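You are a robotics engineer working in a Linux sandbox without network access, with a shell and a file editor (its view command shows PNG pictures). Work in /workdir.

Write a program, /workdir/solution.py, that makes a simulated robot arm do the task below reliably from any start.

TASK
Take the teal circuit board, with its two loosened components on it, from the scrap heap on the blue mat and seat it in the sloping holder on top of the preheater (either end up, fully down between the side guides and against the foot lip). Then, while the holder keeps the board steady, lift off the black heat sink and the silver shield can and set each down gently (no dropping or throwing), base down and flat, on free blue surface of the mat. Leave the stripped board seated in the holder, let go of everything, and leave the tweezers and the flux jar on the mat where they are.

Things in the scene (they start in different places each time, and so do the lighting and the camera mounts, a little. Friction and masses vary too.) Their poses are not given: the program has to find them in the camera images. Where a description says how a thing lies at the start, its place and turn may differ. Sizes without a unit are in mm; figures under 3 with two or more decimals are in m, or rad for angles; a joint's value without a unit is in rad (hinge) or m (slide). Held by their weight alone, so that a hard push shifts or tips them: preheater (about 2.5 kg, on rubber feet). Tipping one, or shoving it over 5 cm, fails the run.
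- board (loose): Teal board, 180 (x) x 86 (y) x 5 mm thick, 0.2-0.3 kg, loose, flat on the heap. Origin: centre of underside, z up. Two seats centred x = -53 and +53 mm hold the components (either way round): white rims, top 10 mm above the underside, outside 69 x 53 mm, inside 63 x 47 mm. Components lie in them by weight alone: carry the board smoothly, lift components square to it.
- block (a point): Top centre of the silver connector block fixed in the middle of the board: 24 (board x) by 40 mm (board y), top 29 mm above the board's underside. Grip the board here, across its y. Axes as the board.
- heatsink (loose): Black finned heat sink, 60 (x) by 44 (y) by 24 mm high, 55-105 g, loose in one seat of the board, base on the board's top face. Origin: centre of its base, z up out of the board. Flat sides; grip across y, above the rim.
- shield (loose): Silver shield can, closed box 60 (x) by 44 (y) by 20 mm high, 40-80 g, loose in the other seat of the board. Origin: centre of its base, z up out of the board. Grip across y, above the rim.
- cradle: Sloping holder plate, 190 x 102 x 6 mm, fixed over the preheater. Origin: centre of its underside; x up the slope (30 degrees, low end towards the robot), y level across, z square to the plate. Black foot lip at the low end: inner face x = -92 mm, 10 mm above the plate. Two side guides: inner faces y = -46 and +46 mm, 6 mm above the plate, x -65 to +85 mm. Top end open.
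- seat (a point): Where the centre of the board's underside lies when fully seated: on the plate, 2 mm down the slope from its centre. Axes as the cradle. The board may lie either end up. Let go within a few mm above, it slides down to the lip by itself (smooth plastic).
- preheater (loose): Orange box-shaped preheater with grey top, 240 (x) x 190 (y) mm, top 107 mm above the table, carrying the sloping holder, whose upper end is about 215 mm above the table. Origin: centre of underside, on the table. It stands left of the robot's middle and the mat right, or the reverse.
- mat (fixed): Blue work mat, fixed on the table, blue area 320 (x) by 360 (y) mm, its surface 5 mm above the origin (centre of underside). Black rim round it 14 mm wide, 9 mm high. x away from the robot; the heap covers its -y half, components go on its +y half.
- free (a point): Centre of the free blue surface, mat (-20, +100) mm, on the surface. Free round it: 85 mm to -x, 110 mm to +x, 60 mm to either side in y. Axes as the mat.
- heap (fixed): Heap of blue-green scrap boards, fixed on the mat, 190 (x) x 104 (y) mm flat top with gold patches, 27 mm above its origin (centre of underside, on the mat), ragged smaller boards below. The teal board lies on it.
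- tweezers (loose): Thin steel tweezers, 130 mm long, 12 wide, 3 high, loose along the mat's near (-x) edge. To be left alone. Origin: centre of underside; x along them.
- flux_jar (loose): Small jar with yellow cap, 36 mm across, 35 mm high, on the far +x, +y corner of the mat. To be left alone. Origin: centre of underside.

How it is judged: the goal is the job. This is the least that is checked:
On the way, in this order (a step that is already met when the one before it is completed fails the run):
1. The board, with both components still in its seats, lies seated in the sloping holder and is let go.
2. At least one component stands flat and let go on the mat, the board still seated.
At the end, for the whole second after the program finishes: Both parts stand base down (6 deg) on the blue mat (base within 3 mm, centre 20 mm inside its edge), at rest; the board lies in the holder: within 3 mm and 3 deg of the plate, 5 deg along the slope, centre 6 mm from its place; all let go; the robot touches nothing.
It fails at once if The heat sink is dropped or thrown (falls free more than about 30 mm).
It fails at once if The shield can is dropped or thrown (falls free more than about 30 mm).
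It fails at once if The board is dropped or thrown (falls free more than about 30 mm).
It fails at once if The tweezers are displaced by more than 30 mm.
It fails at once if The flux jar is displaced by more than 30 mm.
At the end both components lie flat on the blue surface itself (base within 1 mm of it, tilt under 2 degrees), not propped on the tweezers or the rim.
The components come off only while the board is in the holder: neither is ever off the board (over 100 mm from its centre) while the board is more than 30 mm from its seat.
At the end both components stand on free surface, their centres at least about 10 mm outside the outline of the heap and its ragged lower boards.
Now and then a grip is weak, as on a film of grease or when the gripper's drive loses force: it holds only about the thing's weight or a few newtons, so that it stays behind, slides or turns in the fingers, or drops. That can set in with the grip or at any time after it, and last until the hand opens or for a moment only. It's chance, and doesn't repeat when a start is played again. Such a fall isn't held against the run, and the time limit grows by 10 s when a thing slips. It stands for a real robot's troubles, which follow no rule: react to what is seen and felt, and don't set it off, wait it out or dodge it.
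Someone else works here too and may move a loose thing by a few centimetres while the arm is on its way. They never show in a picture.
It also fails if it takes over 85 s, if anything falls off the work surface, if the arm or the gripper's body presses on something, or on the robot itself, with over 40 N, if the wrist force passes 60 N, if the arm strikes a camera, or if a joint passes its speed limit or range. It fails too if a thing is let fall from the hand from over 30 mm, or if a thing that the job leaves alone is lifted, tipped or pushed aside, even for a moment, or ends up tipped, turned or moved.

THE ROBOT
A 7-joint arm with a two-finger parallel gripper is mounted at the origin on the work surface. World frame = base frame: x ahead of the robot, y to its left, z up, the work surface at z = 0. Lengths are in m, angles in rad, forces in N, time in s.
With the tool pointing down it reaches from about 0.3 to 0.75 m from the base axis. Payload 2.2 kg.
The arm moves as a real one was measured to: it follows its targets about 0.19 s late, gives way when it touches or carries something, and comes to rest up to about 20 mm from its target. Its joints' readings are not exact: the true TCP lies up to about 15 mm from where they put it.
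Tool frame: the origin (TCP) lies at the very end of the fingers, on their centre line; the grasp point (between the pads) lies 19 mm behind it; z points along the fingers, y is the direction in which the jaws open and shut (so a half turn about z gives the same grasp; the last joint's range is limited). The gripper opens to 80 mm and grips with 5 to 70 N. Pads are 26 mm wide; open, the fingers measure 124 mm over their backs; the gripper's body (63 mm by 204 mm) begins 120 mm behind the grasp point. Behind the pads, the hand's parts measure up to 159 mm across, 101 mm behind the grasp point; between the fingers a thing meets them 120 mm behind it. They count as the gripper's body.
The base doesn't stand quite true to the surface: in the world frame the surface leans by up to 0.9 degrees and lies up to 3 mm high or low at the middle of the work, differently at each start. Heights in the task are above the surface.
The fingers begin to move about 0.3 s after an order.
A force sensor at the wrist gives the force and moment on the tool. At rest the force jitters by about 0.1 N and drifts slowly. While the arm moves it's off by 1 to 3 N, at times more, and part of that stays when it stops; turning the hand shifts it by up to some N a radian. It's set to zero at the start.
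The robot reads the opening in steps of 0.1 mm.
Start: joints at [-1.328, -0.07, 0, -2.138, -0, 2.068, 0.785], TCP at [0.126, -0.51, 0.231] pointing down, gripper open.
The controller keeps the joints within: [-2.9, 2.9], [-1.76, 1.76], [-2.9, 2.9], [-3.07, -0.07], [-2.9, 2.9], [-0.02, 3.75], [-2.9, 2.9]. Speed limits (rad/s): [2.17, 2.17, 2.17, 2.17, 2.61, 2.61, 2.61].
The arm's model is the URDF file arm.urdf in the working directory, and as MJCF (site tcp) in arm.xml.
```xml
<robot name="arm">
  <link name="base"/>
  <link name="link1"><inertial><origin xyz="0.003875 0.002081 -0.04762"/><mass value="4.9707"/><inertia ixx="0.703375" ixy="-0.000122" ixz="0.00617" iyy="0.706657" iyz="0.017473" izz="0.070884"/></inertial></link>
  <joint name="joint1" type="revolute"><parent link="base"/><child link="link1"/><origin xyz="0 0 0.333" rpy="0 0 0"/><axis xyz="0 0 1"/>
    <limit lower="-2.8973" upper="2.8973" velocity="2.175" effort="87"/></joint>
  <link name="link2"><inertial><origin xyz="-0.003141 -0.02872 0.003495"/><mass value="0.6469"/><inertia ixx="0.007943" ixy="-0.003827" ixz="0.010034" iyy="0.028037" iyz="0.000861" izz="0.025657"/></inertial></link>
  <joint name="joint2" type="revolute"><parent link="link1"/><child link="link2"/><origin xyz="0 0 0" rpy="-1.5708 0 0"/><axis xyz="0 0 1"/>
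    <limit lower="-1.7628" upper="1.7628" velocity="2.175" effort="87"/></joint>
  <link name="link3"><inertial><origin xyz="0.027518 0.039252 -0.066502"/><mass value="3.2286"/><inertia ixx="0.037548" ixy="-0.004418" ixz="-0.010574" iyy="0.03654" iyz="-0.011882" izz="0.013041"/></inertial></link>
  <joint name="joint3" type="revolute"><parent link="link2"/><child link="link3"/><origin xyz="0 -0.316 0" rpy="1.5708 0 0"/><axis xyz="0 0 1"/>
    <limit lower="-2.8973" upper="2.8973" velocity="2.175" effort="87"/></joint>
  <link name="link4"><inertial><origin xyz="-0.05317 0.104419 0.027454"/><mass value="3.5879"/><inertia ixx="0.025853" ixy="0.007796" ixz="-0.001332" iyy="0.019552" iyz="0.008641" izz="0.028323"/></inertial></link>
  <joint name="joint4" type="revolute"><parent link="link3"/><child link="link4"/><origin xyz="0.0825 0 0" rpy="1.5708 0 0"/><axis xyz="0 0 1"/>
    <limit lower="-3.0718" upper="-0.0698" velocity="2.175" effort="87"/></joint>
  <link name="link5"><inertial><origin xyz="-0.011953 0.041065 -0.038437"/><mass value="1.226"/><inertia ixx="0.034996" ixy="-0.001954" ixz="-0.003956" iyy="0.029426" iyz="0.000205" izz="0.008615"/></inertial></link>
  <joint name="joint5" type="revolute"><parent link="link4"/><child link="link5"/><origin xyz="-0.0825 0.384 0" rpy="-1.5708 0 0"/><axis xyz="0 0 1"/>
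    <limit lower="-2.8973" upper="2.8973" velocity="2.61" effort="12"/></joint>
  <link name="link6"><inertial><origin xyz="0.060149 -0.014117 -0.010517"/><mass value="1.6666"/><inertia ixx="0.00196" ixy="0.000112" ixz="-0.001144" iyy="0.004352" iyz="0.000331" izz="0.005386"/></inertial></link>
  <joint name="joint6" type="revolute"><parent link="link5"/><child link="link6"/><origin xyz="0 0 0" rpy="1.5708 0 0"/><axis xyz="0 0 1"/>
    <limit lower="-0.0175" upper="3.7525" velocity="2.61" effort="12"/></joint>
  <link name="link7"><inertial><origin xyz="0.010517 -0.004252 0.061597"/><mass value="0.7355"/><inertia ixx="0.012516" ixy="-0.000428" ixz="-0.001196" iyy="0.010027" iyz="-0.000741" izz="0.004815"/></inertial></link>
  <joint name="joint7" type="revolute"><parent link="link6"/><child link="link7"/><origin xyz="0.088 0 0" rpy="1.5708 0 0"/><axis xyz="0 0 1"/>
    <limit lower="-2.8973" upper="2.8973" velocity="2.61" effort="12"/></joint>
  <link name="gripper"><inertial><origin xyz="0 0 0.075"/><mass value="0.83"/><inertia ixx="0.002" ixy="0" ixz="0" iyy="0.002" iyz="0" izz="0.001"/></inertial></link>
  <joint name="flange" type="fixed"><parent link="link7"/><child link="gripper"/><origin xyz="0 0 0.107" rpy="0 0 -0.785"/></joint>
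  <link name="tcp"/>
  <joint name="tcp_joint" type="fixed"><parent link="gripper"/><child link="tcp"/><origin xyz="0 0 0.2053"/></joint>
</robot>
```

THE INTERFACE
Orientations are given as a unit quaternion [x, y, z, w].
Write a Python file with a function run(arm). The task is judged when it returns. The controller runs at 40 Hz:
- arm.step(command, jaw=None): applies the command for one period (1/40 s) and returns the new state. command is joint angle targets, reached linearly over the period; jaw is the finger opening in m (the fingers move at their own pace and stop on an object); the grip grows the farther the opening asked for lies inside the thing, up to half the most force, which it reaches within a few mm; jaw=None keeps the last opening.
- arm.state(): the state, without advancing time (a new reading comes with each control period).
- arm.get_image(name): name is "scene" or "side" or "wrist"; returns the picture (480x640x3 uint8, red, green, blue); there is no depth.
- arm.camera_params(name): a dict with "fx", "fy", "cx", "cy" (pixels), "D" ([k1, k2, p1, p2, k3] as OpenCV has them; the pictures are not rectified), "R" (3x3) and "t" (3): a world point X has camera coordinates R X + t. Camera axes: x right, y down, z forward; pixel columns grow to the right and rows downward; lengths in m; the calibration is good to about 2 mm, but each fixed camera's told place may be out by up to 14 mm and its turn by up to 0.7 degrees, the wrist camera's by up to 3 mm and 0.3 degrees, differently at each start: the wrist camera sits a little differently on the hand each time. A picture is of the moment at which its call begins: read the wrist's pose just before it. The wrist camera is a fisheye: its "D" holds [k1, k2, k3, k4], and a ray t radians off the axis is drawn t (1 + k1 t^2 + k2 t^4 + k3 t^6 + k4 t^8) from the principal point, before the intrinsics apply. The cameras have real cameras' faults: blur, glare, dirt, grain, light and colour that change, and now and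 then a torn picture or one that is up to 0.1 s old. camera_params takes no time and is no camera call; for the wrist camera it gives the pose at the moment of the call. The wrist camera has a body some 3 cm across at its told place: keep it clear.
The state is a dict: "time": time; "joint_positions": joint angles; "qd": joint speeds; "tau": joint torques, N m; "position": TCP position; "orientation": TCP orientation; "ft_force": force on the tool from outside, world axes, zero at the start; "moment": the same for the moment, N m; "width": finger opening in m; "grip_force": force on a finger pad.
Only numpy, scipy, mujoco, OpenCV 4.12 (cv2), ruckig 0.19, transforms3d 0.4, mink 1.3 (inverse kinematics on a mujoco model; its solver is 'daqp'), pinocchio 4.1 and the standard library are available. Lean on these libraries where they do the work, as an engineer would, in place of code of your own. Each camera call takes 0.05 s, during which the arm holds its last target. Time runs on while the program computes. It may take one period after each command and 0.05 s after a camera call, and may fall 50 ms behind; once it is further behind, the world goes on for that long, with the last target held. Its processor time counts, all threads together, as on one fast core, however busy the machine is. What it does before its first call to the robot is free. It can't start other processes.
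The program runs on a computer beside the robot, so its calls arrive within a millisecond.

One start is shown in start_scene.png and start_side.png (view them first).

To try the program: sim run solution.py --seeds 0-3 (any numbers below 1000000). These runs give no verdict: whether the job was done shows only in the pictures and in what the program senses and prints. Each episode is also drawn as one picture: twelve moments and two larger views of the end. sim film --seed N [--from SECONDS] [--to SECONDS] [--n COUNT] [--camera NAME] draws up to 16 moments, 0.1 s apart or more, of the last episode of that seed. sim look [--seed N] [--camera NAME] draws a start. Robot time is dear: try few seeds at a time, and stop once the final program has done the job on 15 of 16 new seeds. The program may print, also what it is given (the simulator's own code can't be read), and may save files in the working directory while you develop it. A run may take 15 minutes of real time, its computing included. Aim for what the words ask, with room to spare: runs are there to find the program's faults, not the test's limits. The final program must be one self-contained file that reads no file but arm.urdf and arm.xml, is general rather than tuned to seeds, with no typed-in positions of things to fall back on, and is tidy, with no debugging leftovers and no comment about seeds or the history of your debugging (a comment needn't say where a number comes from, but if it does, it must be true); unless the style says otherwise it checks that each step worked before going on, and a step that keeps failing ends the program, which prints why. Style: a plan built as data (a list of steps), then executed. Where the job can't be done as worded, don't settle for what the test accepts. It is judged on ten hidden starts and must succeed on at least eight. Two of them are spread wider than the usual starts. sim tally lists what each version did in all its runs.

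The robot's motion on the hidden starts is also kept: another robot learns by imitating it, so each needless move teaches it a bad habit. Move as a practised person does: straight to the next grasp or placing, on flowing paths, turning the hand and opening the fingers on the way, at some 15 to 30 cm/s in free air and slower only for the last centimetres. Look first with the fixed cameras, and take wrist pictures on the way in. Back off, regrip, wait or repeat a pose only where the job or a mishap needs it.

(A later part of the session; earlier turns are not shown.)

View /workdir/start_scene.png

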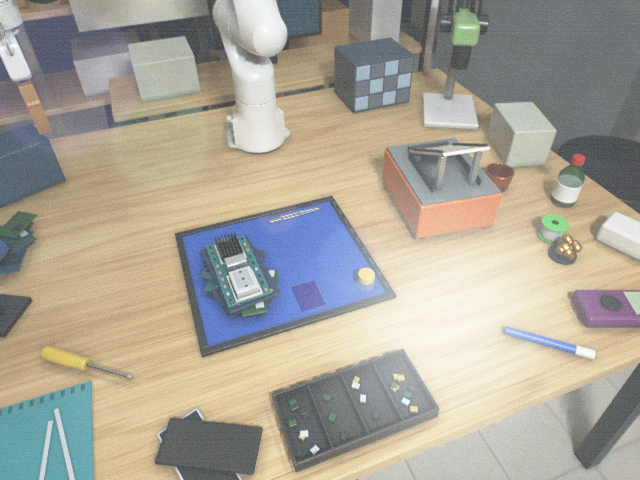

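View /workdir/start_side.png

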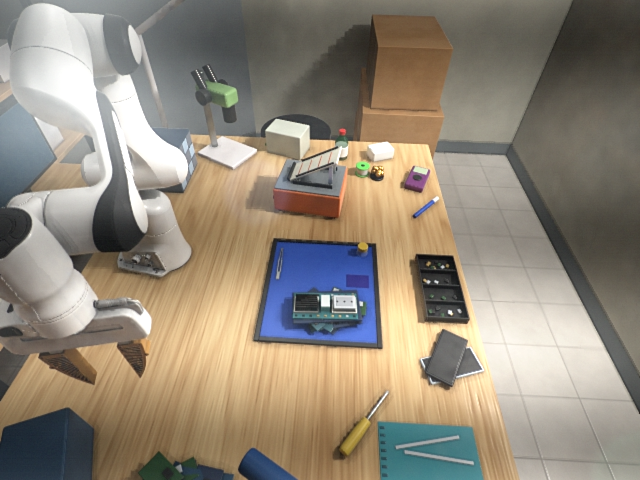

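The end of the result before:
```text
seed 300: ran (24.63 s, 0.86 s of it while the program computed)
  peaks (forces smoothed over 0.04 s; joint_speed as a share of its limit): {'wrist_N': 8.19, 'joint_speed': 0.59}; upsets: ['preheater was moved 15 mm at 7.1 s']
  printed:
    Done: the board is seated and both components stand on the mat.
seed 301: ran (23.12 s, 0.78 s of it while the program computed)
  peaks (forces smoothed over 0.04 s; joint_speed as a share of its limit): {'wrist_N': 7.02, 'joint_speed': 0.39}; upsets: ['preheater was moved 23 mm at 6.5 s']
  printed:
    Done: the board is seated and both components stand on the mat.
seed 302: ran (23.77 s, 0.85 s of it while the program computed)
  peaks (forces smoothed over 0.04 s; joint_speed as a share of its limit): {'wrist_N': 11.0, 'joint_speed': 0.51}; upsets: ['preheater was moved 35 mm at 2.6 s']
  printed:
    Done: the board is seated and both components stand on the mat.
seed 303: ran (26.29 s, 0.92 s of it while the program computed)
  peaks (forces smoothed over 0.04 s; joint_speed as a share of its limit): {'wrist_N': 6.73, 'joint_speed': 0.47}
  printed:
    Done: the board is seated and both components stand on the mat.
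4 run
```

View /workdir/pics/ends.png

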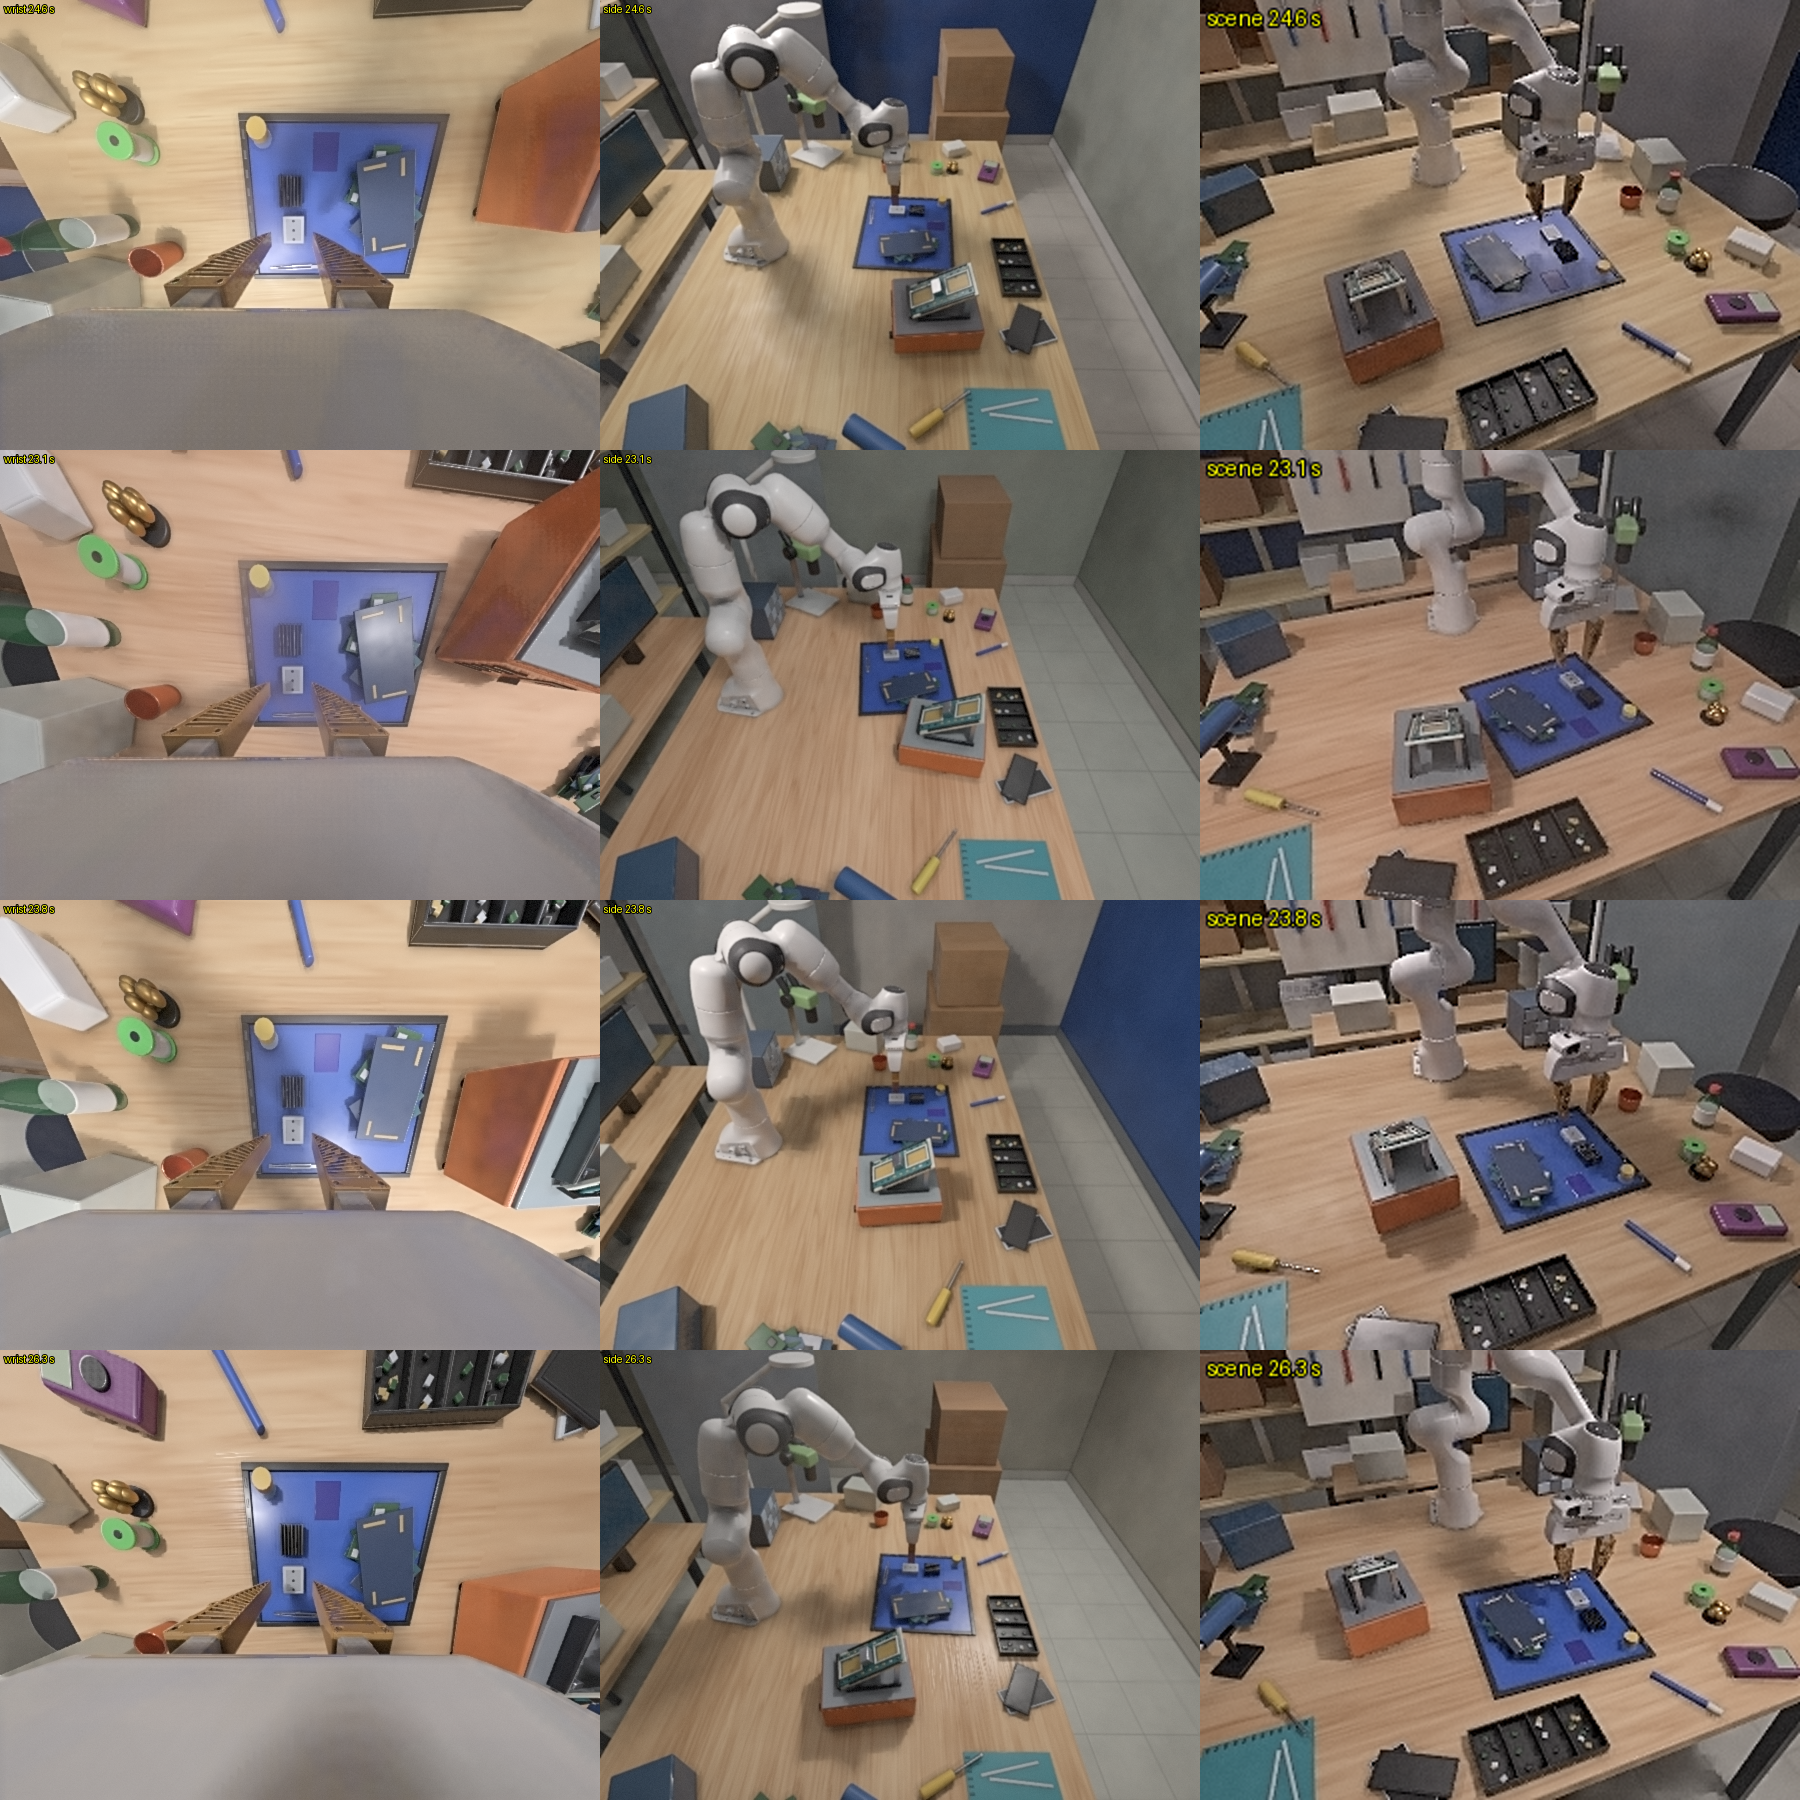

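```bash
cd /workdir && sim run solution.py --seeds 304-307 | grep -v drawn; python dev/ends.py 304 305 306 307
```

View /workdir/pics/ends.png

```text
seed 304: ran (22.77 s, 0.87 s of it while the program computed)
  peaks (forces smoothed over 0.04 s; joint_speed as a share of its limit): {'wrist_N': 7.0, 'joint_speed': 0.56}
  printed:
    Done: the board is seated and both components stand on the mat.
seed 305: ran (23.25 s, 0.75 s of it while the program computed)
  peaks (forces smoothed over 0.04 s; joint_speed as a share of its limit): {'wrist_N': 13.57, 'joint_speed': 0.41}; upsets: ['preheater was moved 32 mm at 2.1 s']
  printed:
    Done: the board is seated and both components stand on the mat.
seed 306: ran (23.88 s, 0.88 s of it while the program computed)
  peaks (forces smoothed over 0.04 s; joint_speed as a share of its limit): {'wrist_N': 7.32, 'joint_speed': 0.38}; upsets: ['preheater was moved 31 mm at 2.3 s']
  printed:
    Done: the board is seated and both components stand on the mat.
seed 307: ran (22.35 s, 0.8 s of it while the program computed)
  peaks (forces smoothed over 0.04 s; joint_speed as a share of its limit): {'wrist_N': 8.83, 'joint_speed': 0.39}
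  printed:
    Done: the board is seated and both components stand on the mat.
4 run
```

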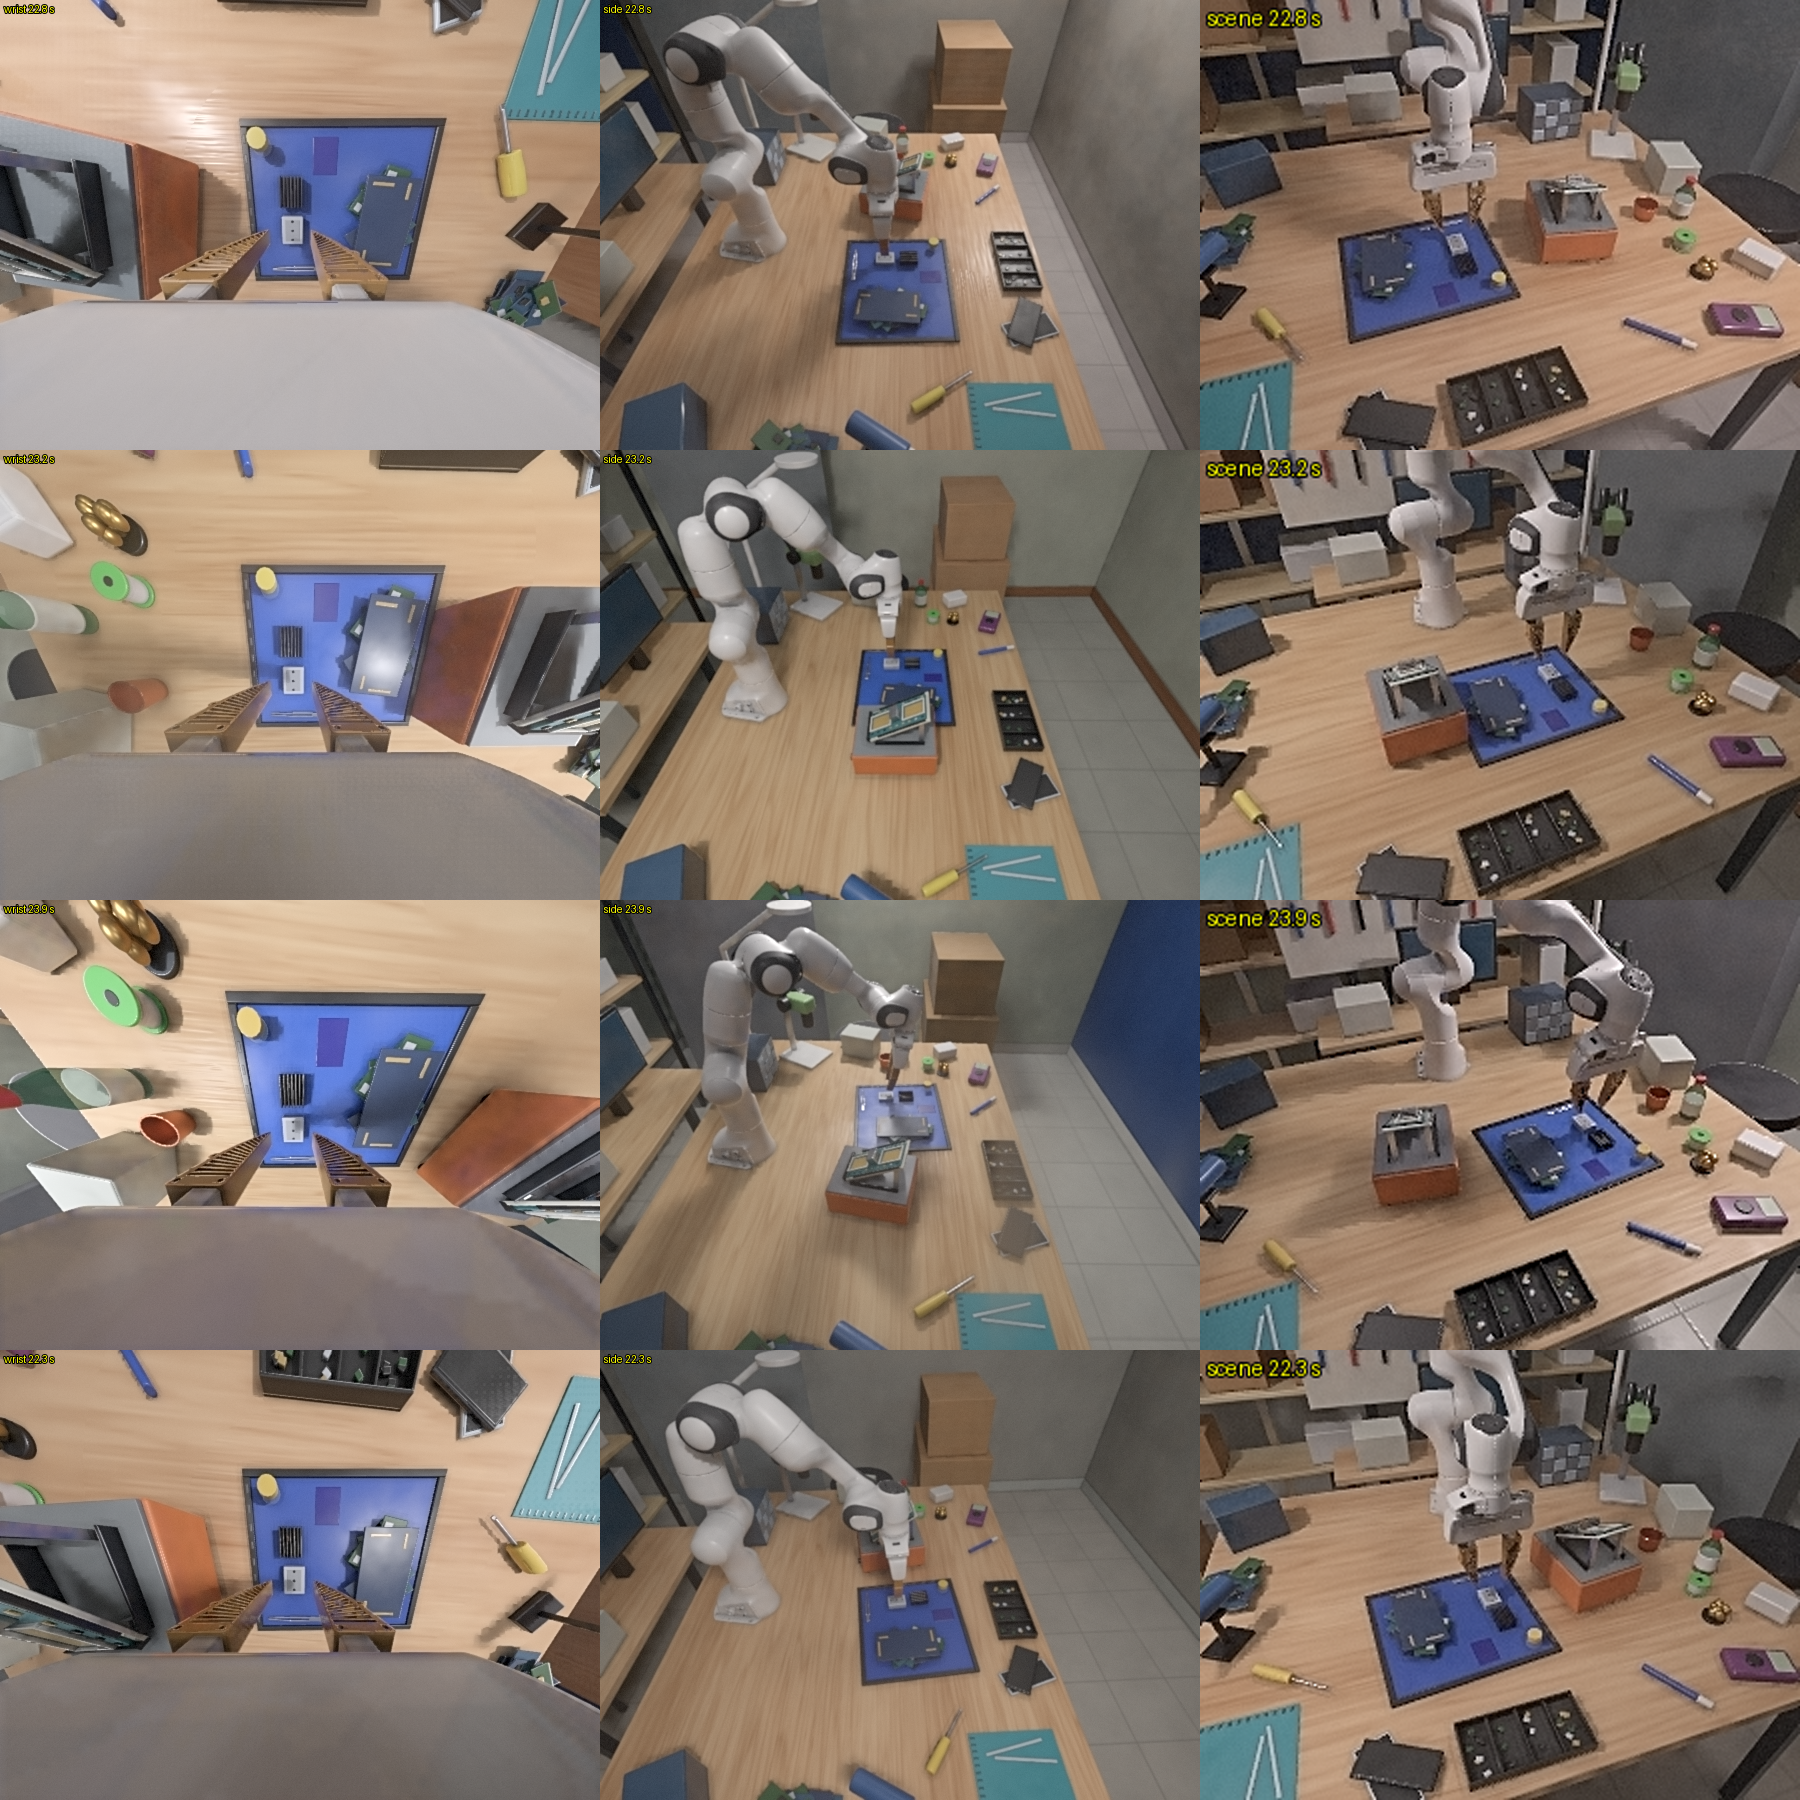

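```bash
cd /workdir && sim film --seed 305 --from 4.5 --to 9.75 --n 16 --camera scene; cp $(ls -t pics/part_*_305.png | head -1) pics/p.png; sim run solution.py --seeds 308-311 | grep -v drawn; python dev/ends.py 308 309 310 311
```

View /workdir/pics/p.png

View /workdir/pics/ends.png

```text
picture: /workdir/pics/part_5_305.png
seed 308: ran (25.12 s, 0.92 s of it while the program computed)
  peaks (forces smoothed over 0.04 s; joint_speed as a share of its limit): {'wrist_N': 6.98, 'joint_speed': 0.42}; upsets: ['preheater was moved 21 mm at 2.8 s']
  printed:
    Done: the board is seated and both components stand on the mat.
seed 309: ran (24.04 s, 0.87 s of it while the program computed)
  peaks (forces smoothed over 0.04 s; joint_speed as a share of its limit): {'wrist_N': 9.89, 'joint_speed': 0.56}
  printed:
    Done: the board is seated and both components stand on the mat.
seed 310: ran (24.29 s, 0.79 s of it while the program computed)
  peaks (forces smoothed over 0.04 s; joint_speed as a share of its limit): {'wrist_N': 11.61, 'joint_speed': 0.43}
  printed:
    11.4 s: the grip gave way
    Done: the board is seated and both components stand on the mat.
seed 311: ran (25.22 s, 0.89 s of it while the program computed)
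  peaks (forces smoothed over 0.04 s; joint_speed as a share of its limit): {'wrist_N': 6.62, 'joint_speed': 0.62}
  printed:
    11.7 s: the grip gave way
    Done: the board is seated and both components stand on the mat.
4 run
```

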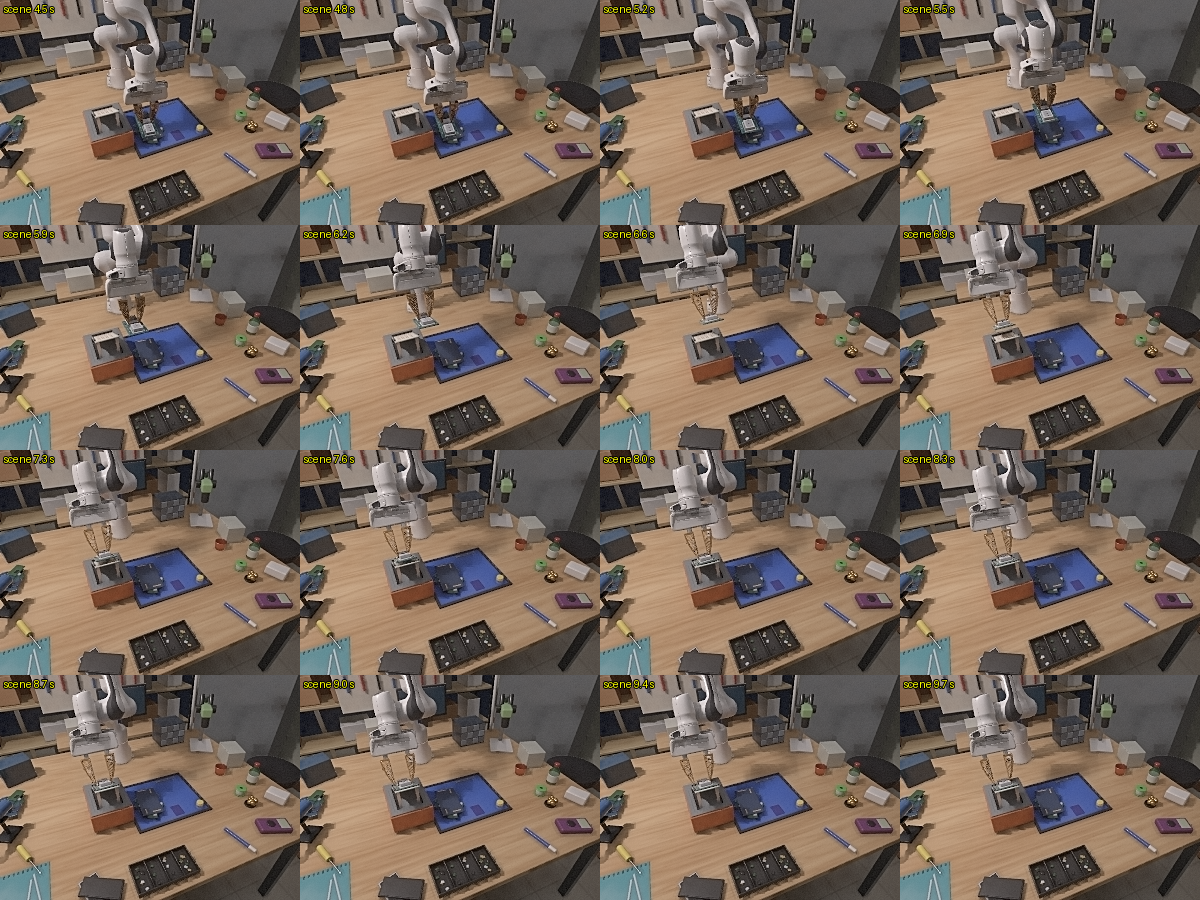

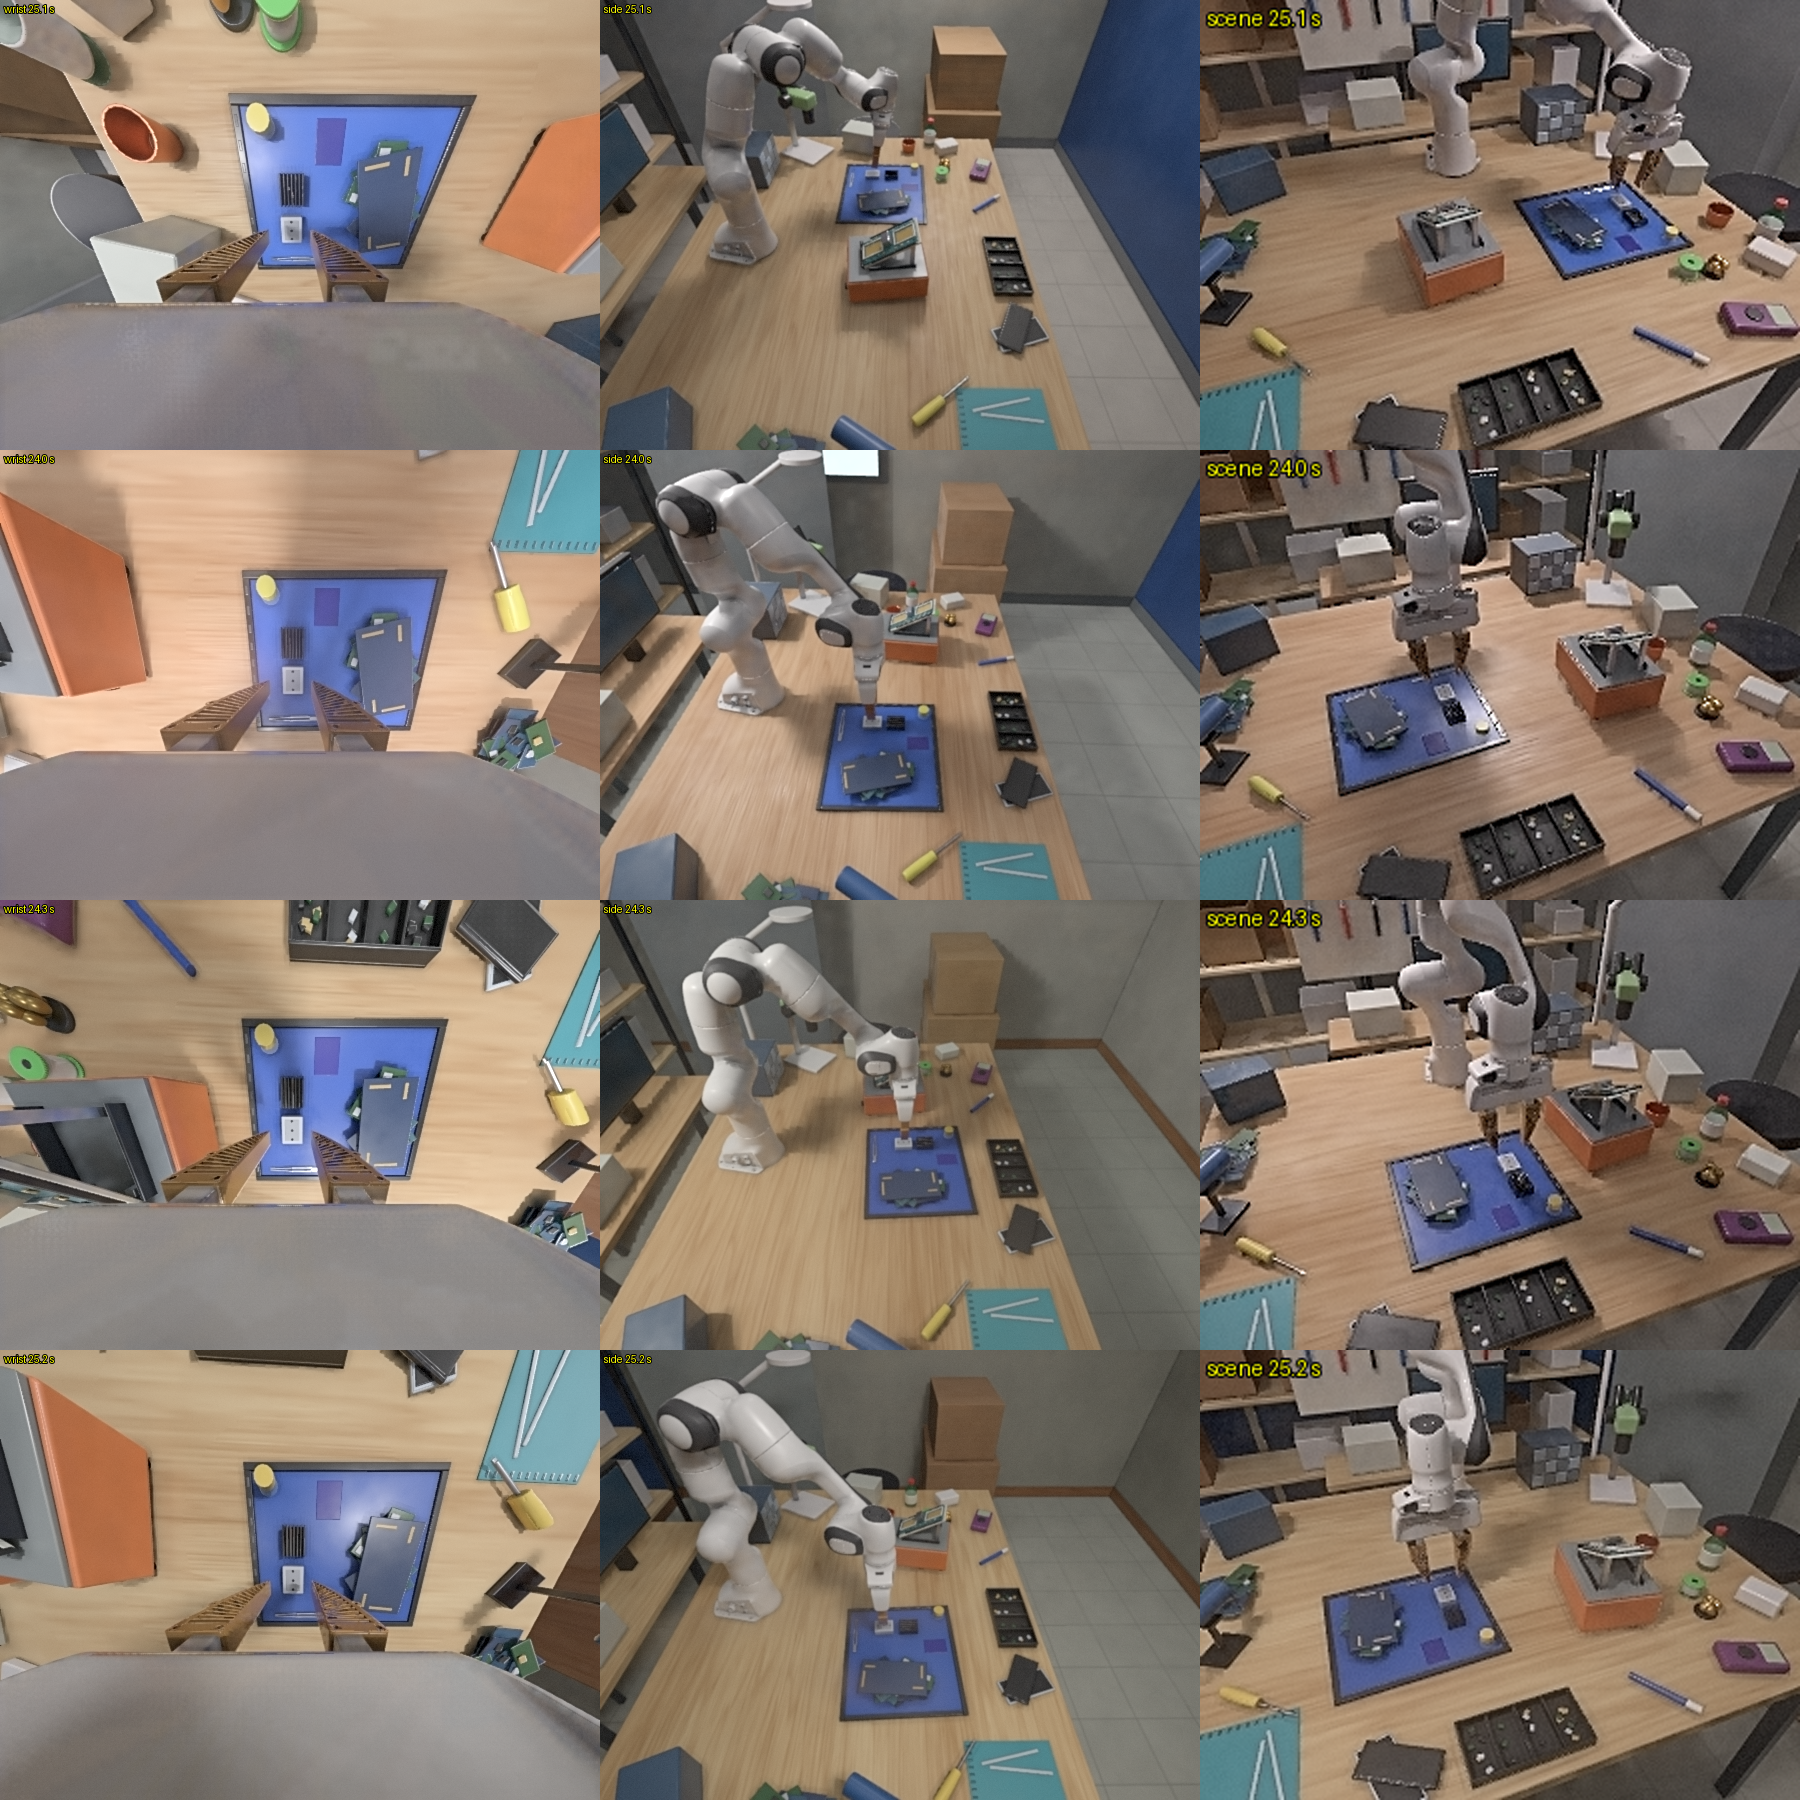

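```bash
cd /workdir && sim run solution.py --seeds 312-315 | grep -v drawn; python dev/ends.py 312 313 314 315; sim tally; grep -n -i "seed\|debug\|open(" solution.py
```

View /workdir/pics/ends.png

```text
seed 312: ran (25.12 s, 0.88 s of it while the program computed)
  peaks (forces smoothed over 0.04 s; joint_speed as a share of its limit): {'wrist_N': 9.43, 'joint_speed': 0.49}; upsets: ['preheater was moved 31 mm at 7.6 s']
  printed:
    9.0 s: the board did not line up with the holder
    Done: the board is seated and both components stand on the mat.
seed 313: ran (23.92 s, 0.84 s of it while the program computed)
  peaks (forces smoothed over 0.04 s; joint_speed as a share of its limit): {'wrist_N': 9.79, 'joint_speed': 0.49}; upsets: ['preheater was moved 16 mm at 7.0 s']
  printed:
    Done: the board is seated and both components stand on the mat.
seed 314: ran (29.05 s, 2.4 s of it while the program computed)
  peaks (forces smoothed over 0.04 s; joint_speed as a share of its limit): {'wrist_N': 9.71, 'joint_speed': 0.52}; upsets: ['preheater was moved 18 mm at 6.4 s']
  printed:
    13.8 s: the heatsink does not stand where it was set down
    18.4 s: the heatsink does not stand where it was set down
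    23.1 s: the heatsink does not stand where it was set down
    27.8 s: the heatsink does not stand where it was set down
    Stopped: step set_down failed 4 times; last, the heatsink does not stand where it was set down
seed 315: ran (22.67 s, 0.82 s of it while the program computed)
  peaks (forces smoothed over 0.04 s; joint_speed as a share of its limit): {'wrist_N': 9.41, 'joint_speed': 0.52}
  printed:
    Done: the board is seated and both components stand on the mat.
4 run
versions 1-1: 2 runs
version 2, dev/grab.py: 14 runs, on seeds 2-15; peak wrist force 0 N, highest fall 0 mm, largest shift of a thing to be left alone 0 mm
version 3, dev/explore.py: 1 runs, on seeds 0; peak wrist force 1 N, highest fall 0 mm, largest shift of a thing to be left alone 0 mm
version 4, dev/cpu.py: 1 runs, on seeds 0; peak wrist force 0 N, highest fall 0 mm, largest shift of a thing to be left alone 0 mm
version 5, dev/rec.py: 5 runs, on seeds 0-3; peak wrist force 6 N, highest fall 7 mm, largest shift of a thing to be left alone 0 mm
version 6, dev/rec.py: 12 runs, on seeds 0-6,10-11; peak wrist force 12 N, highest fall 0 mm, largest shift of a thing to be left alone 0 mm
version 7, dev/inj.py: 3 runs, on seeds 7-9; peak wrist force 9 N, highest fall 18 mm, largest shift of a thing to be left alone 0 mm
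version 8, dev/inj.py: 4 runs, on seeds 12-15; peak wrist force 18 N, highest fall 112 mm, largest shift of a thing to be left alone 0 mm
version 9, solution.py: 12 runs, on seeds 100-111; peak wrist force 12 N, highest fall 0 mm, largest shift of a thing to be left alone 0 mm
version 10, dev/rec.py: 3 runs, on seeds 108,205; peak wrist force 12 N, highest fall 0 mm, largest shift of a thing to be left alone 0 mm
version 11, dev/lean.py: 1 runs, on seeds 2; peak wrist force 7 N, highest fall 0 mm, largest shift of a thing to be left alone 0 mm
version 12, solution.py: 8 runs, on seeds 200-207; peak wrist force 9 N, highest fall 0 mm, largest shift of a thing to be left alone 0 mm
version 13, solution.py as it stands: 16 runs, on seeds 300-315; peak wrist force 14 N, highest fall 1 mm, largest shift of a thing to be left alone 0 mm
```

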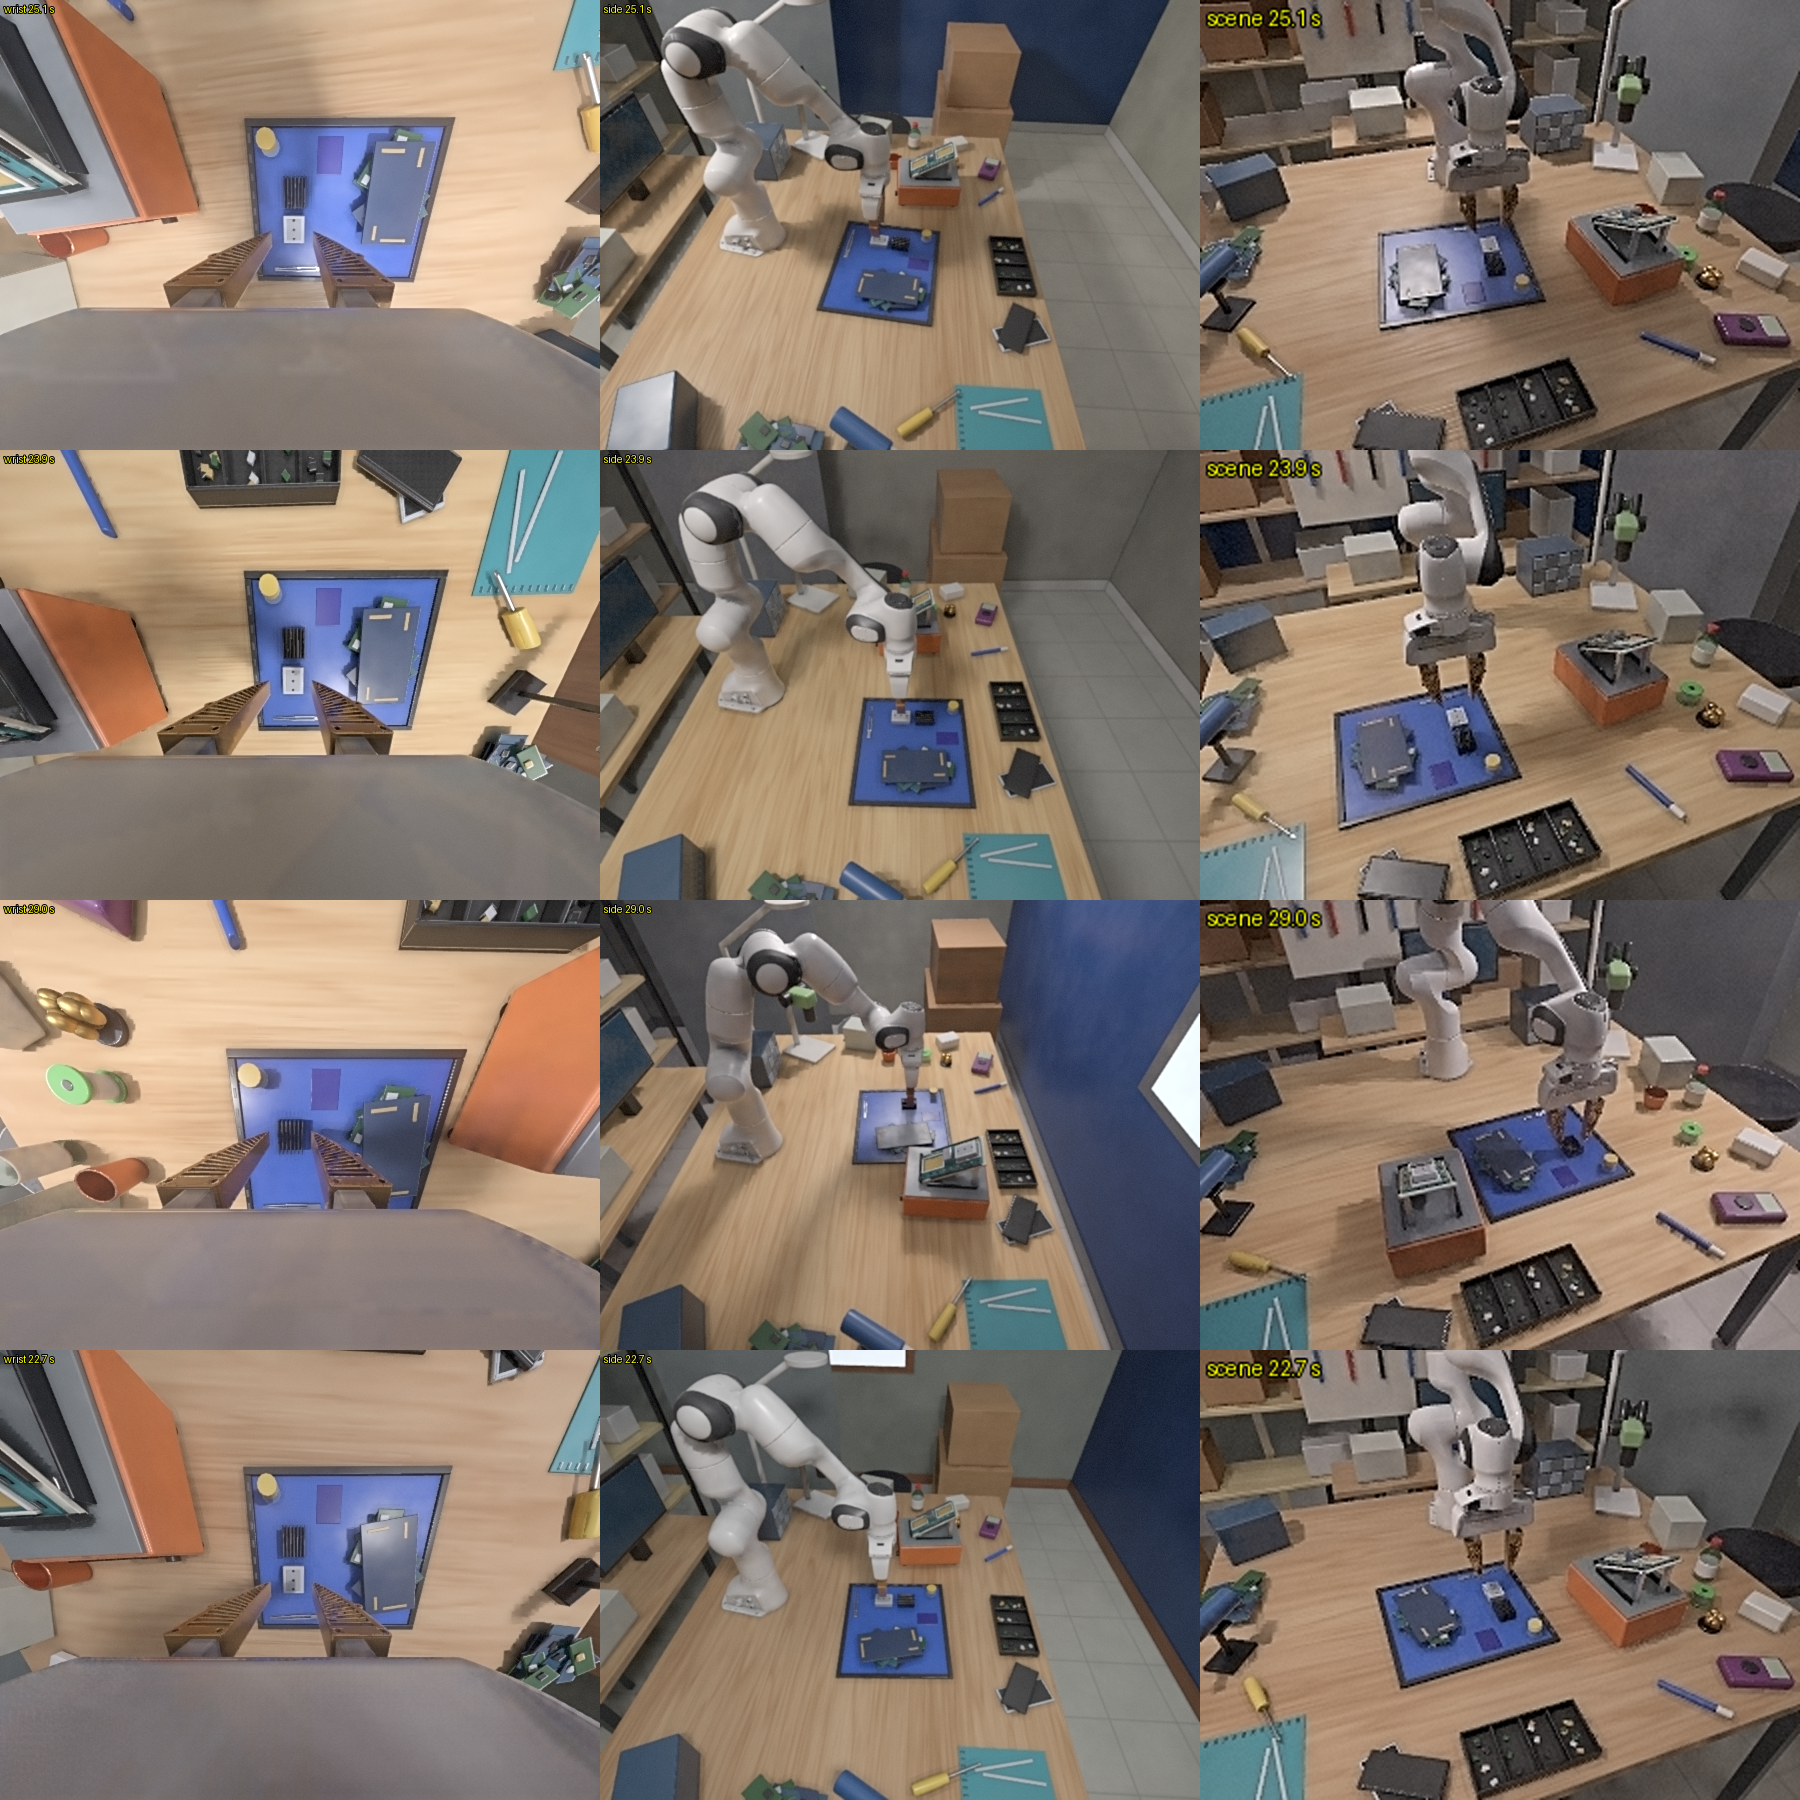

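```bash
cd /workdir && sim film --seed 314 --from 11.2 --to 19 --n 16 --camera wrist; cp $(ls -t pics/part_*_314.png | head -1) pics/p.png
```

View /workdir/pics/p.png

```text
picture: /workdir/pics/part_6_314.png
```

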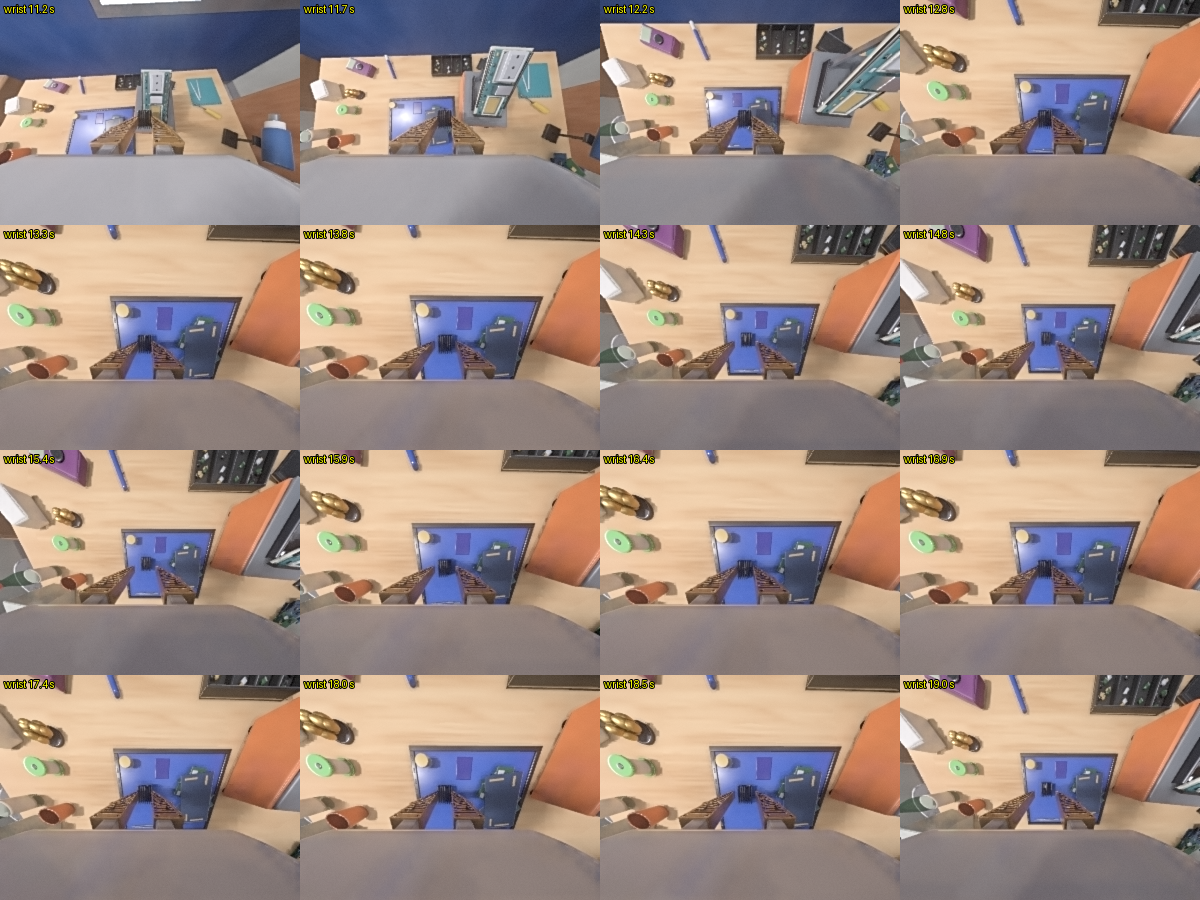

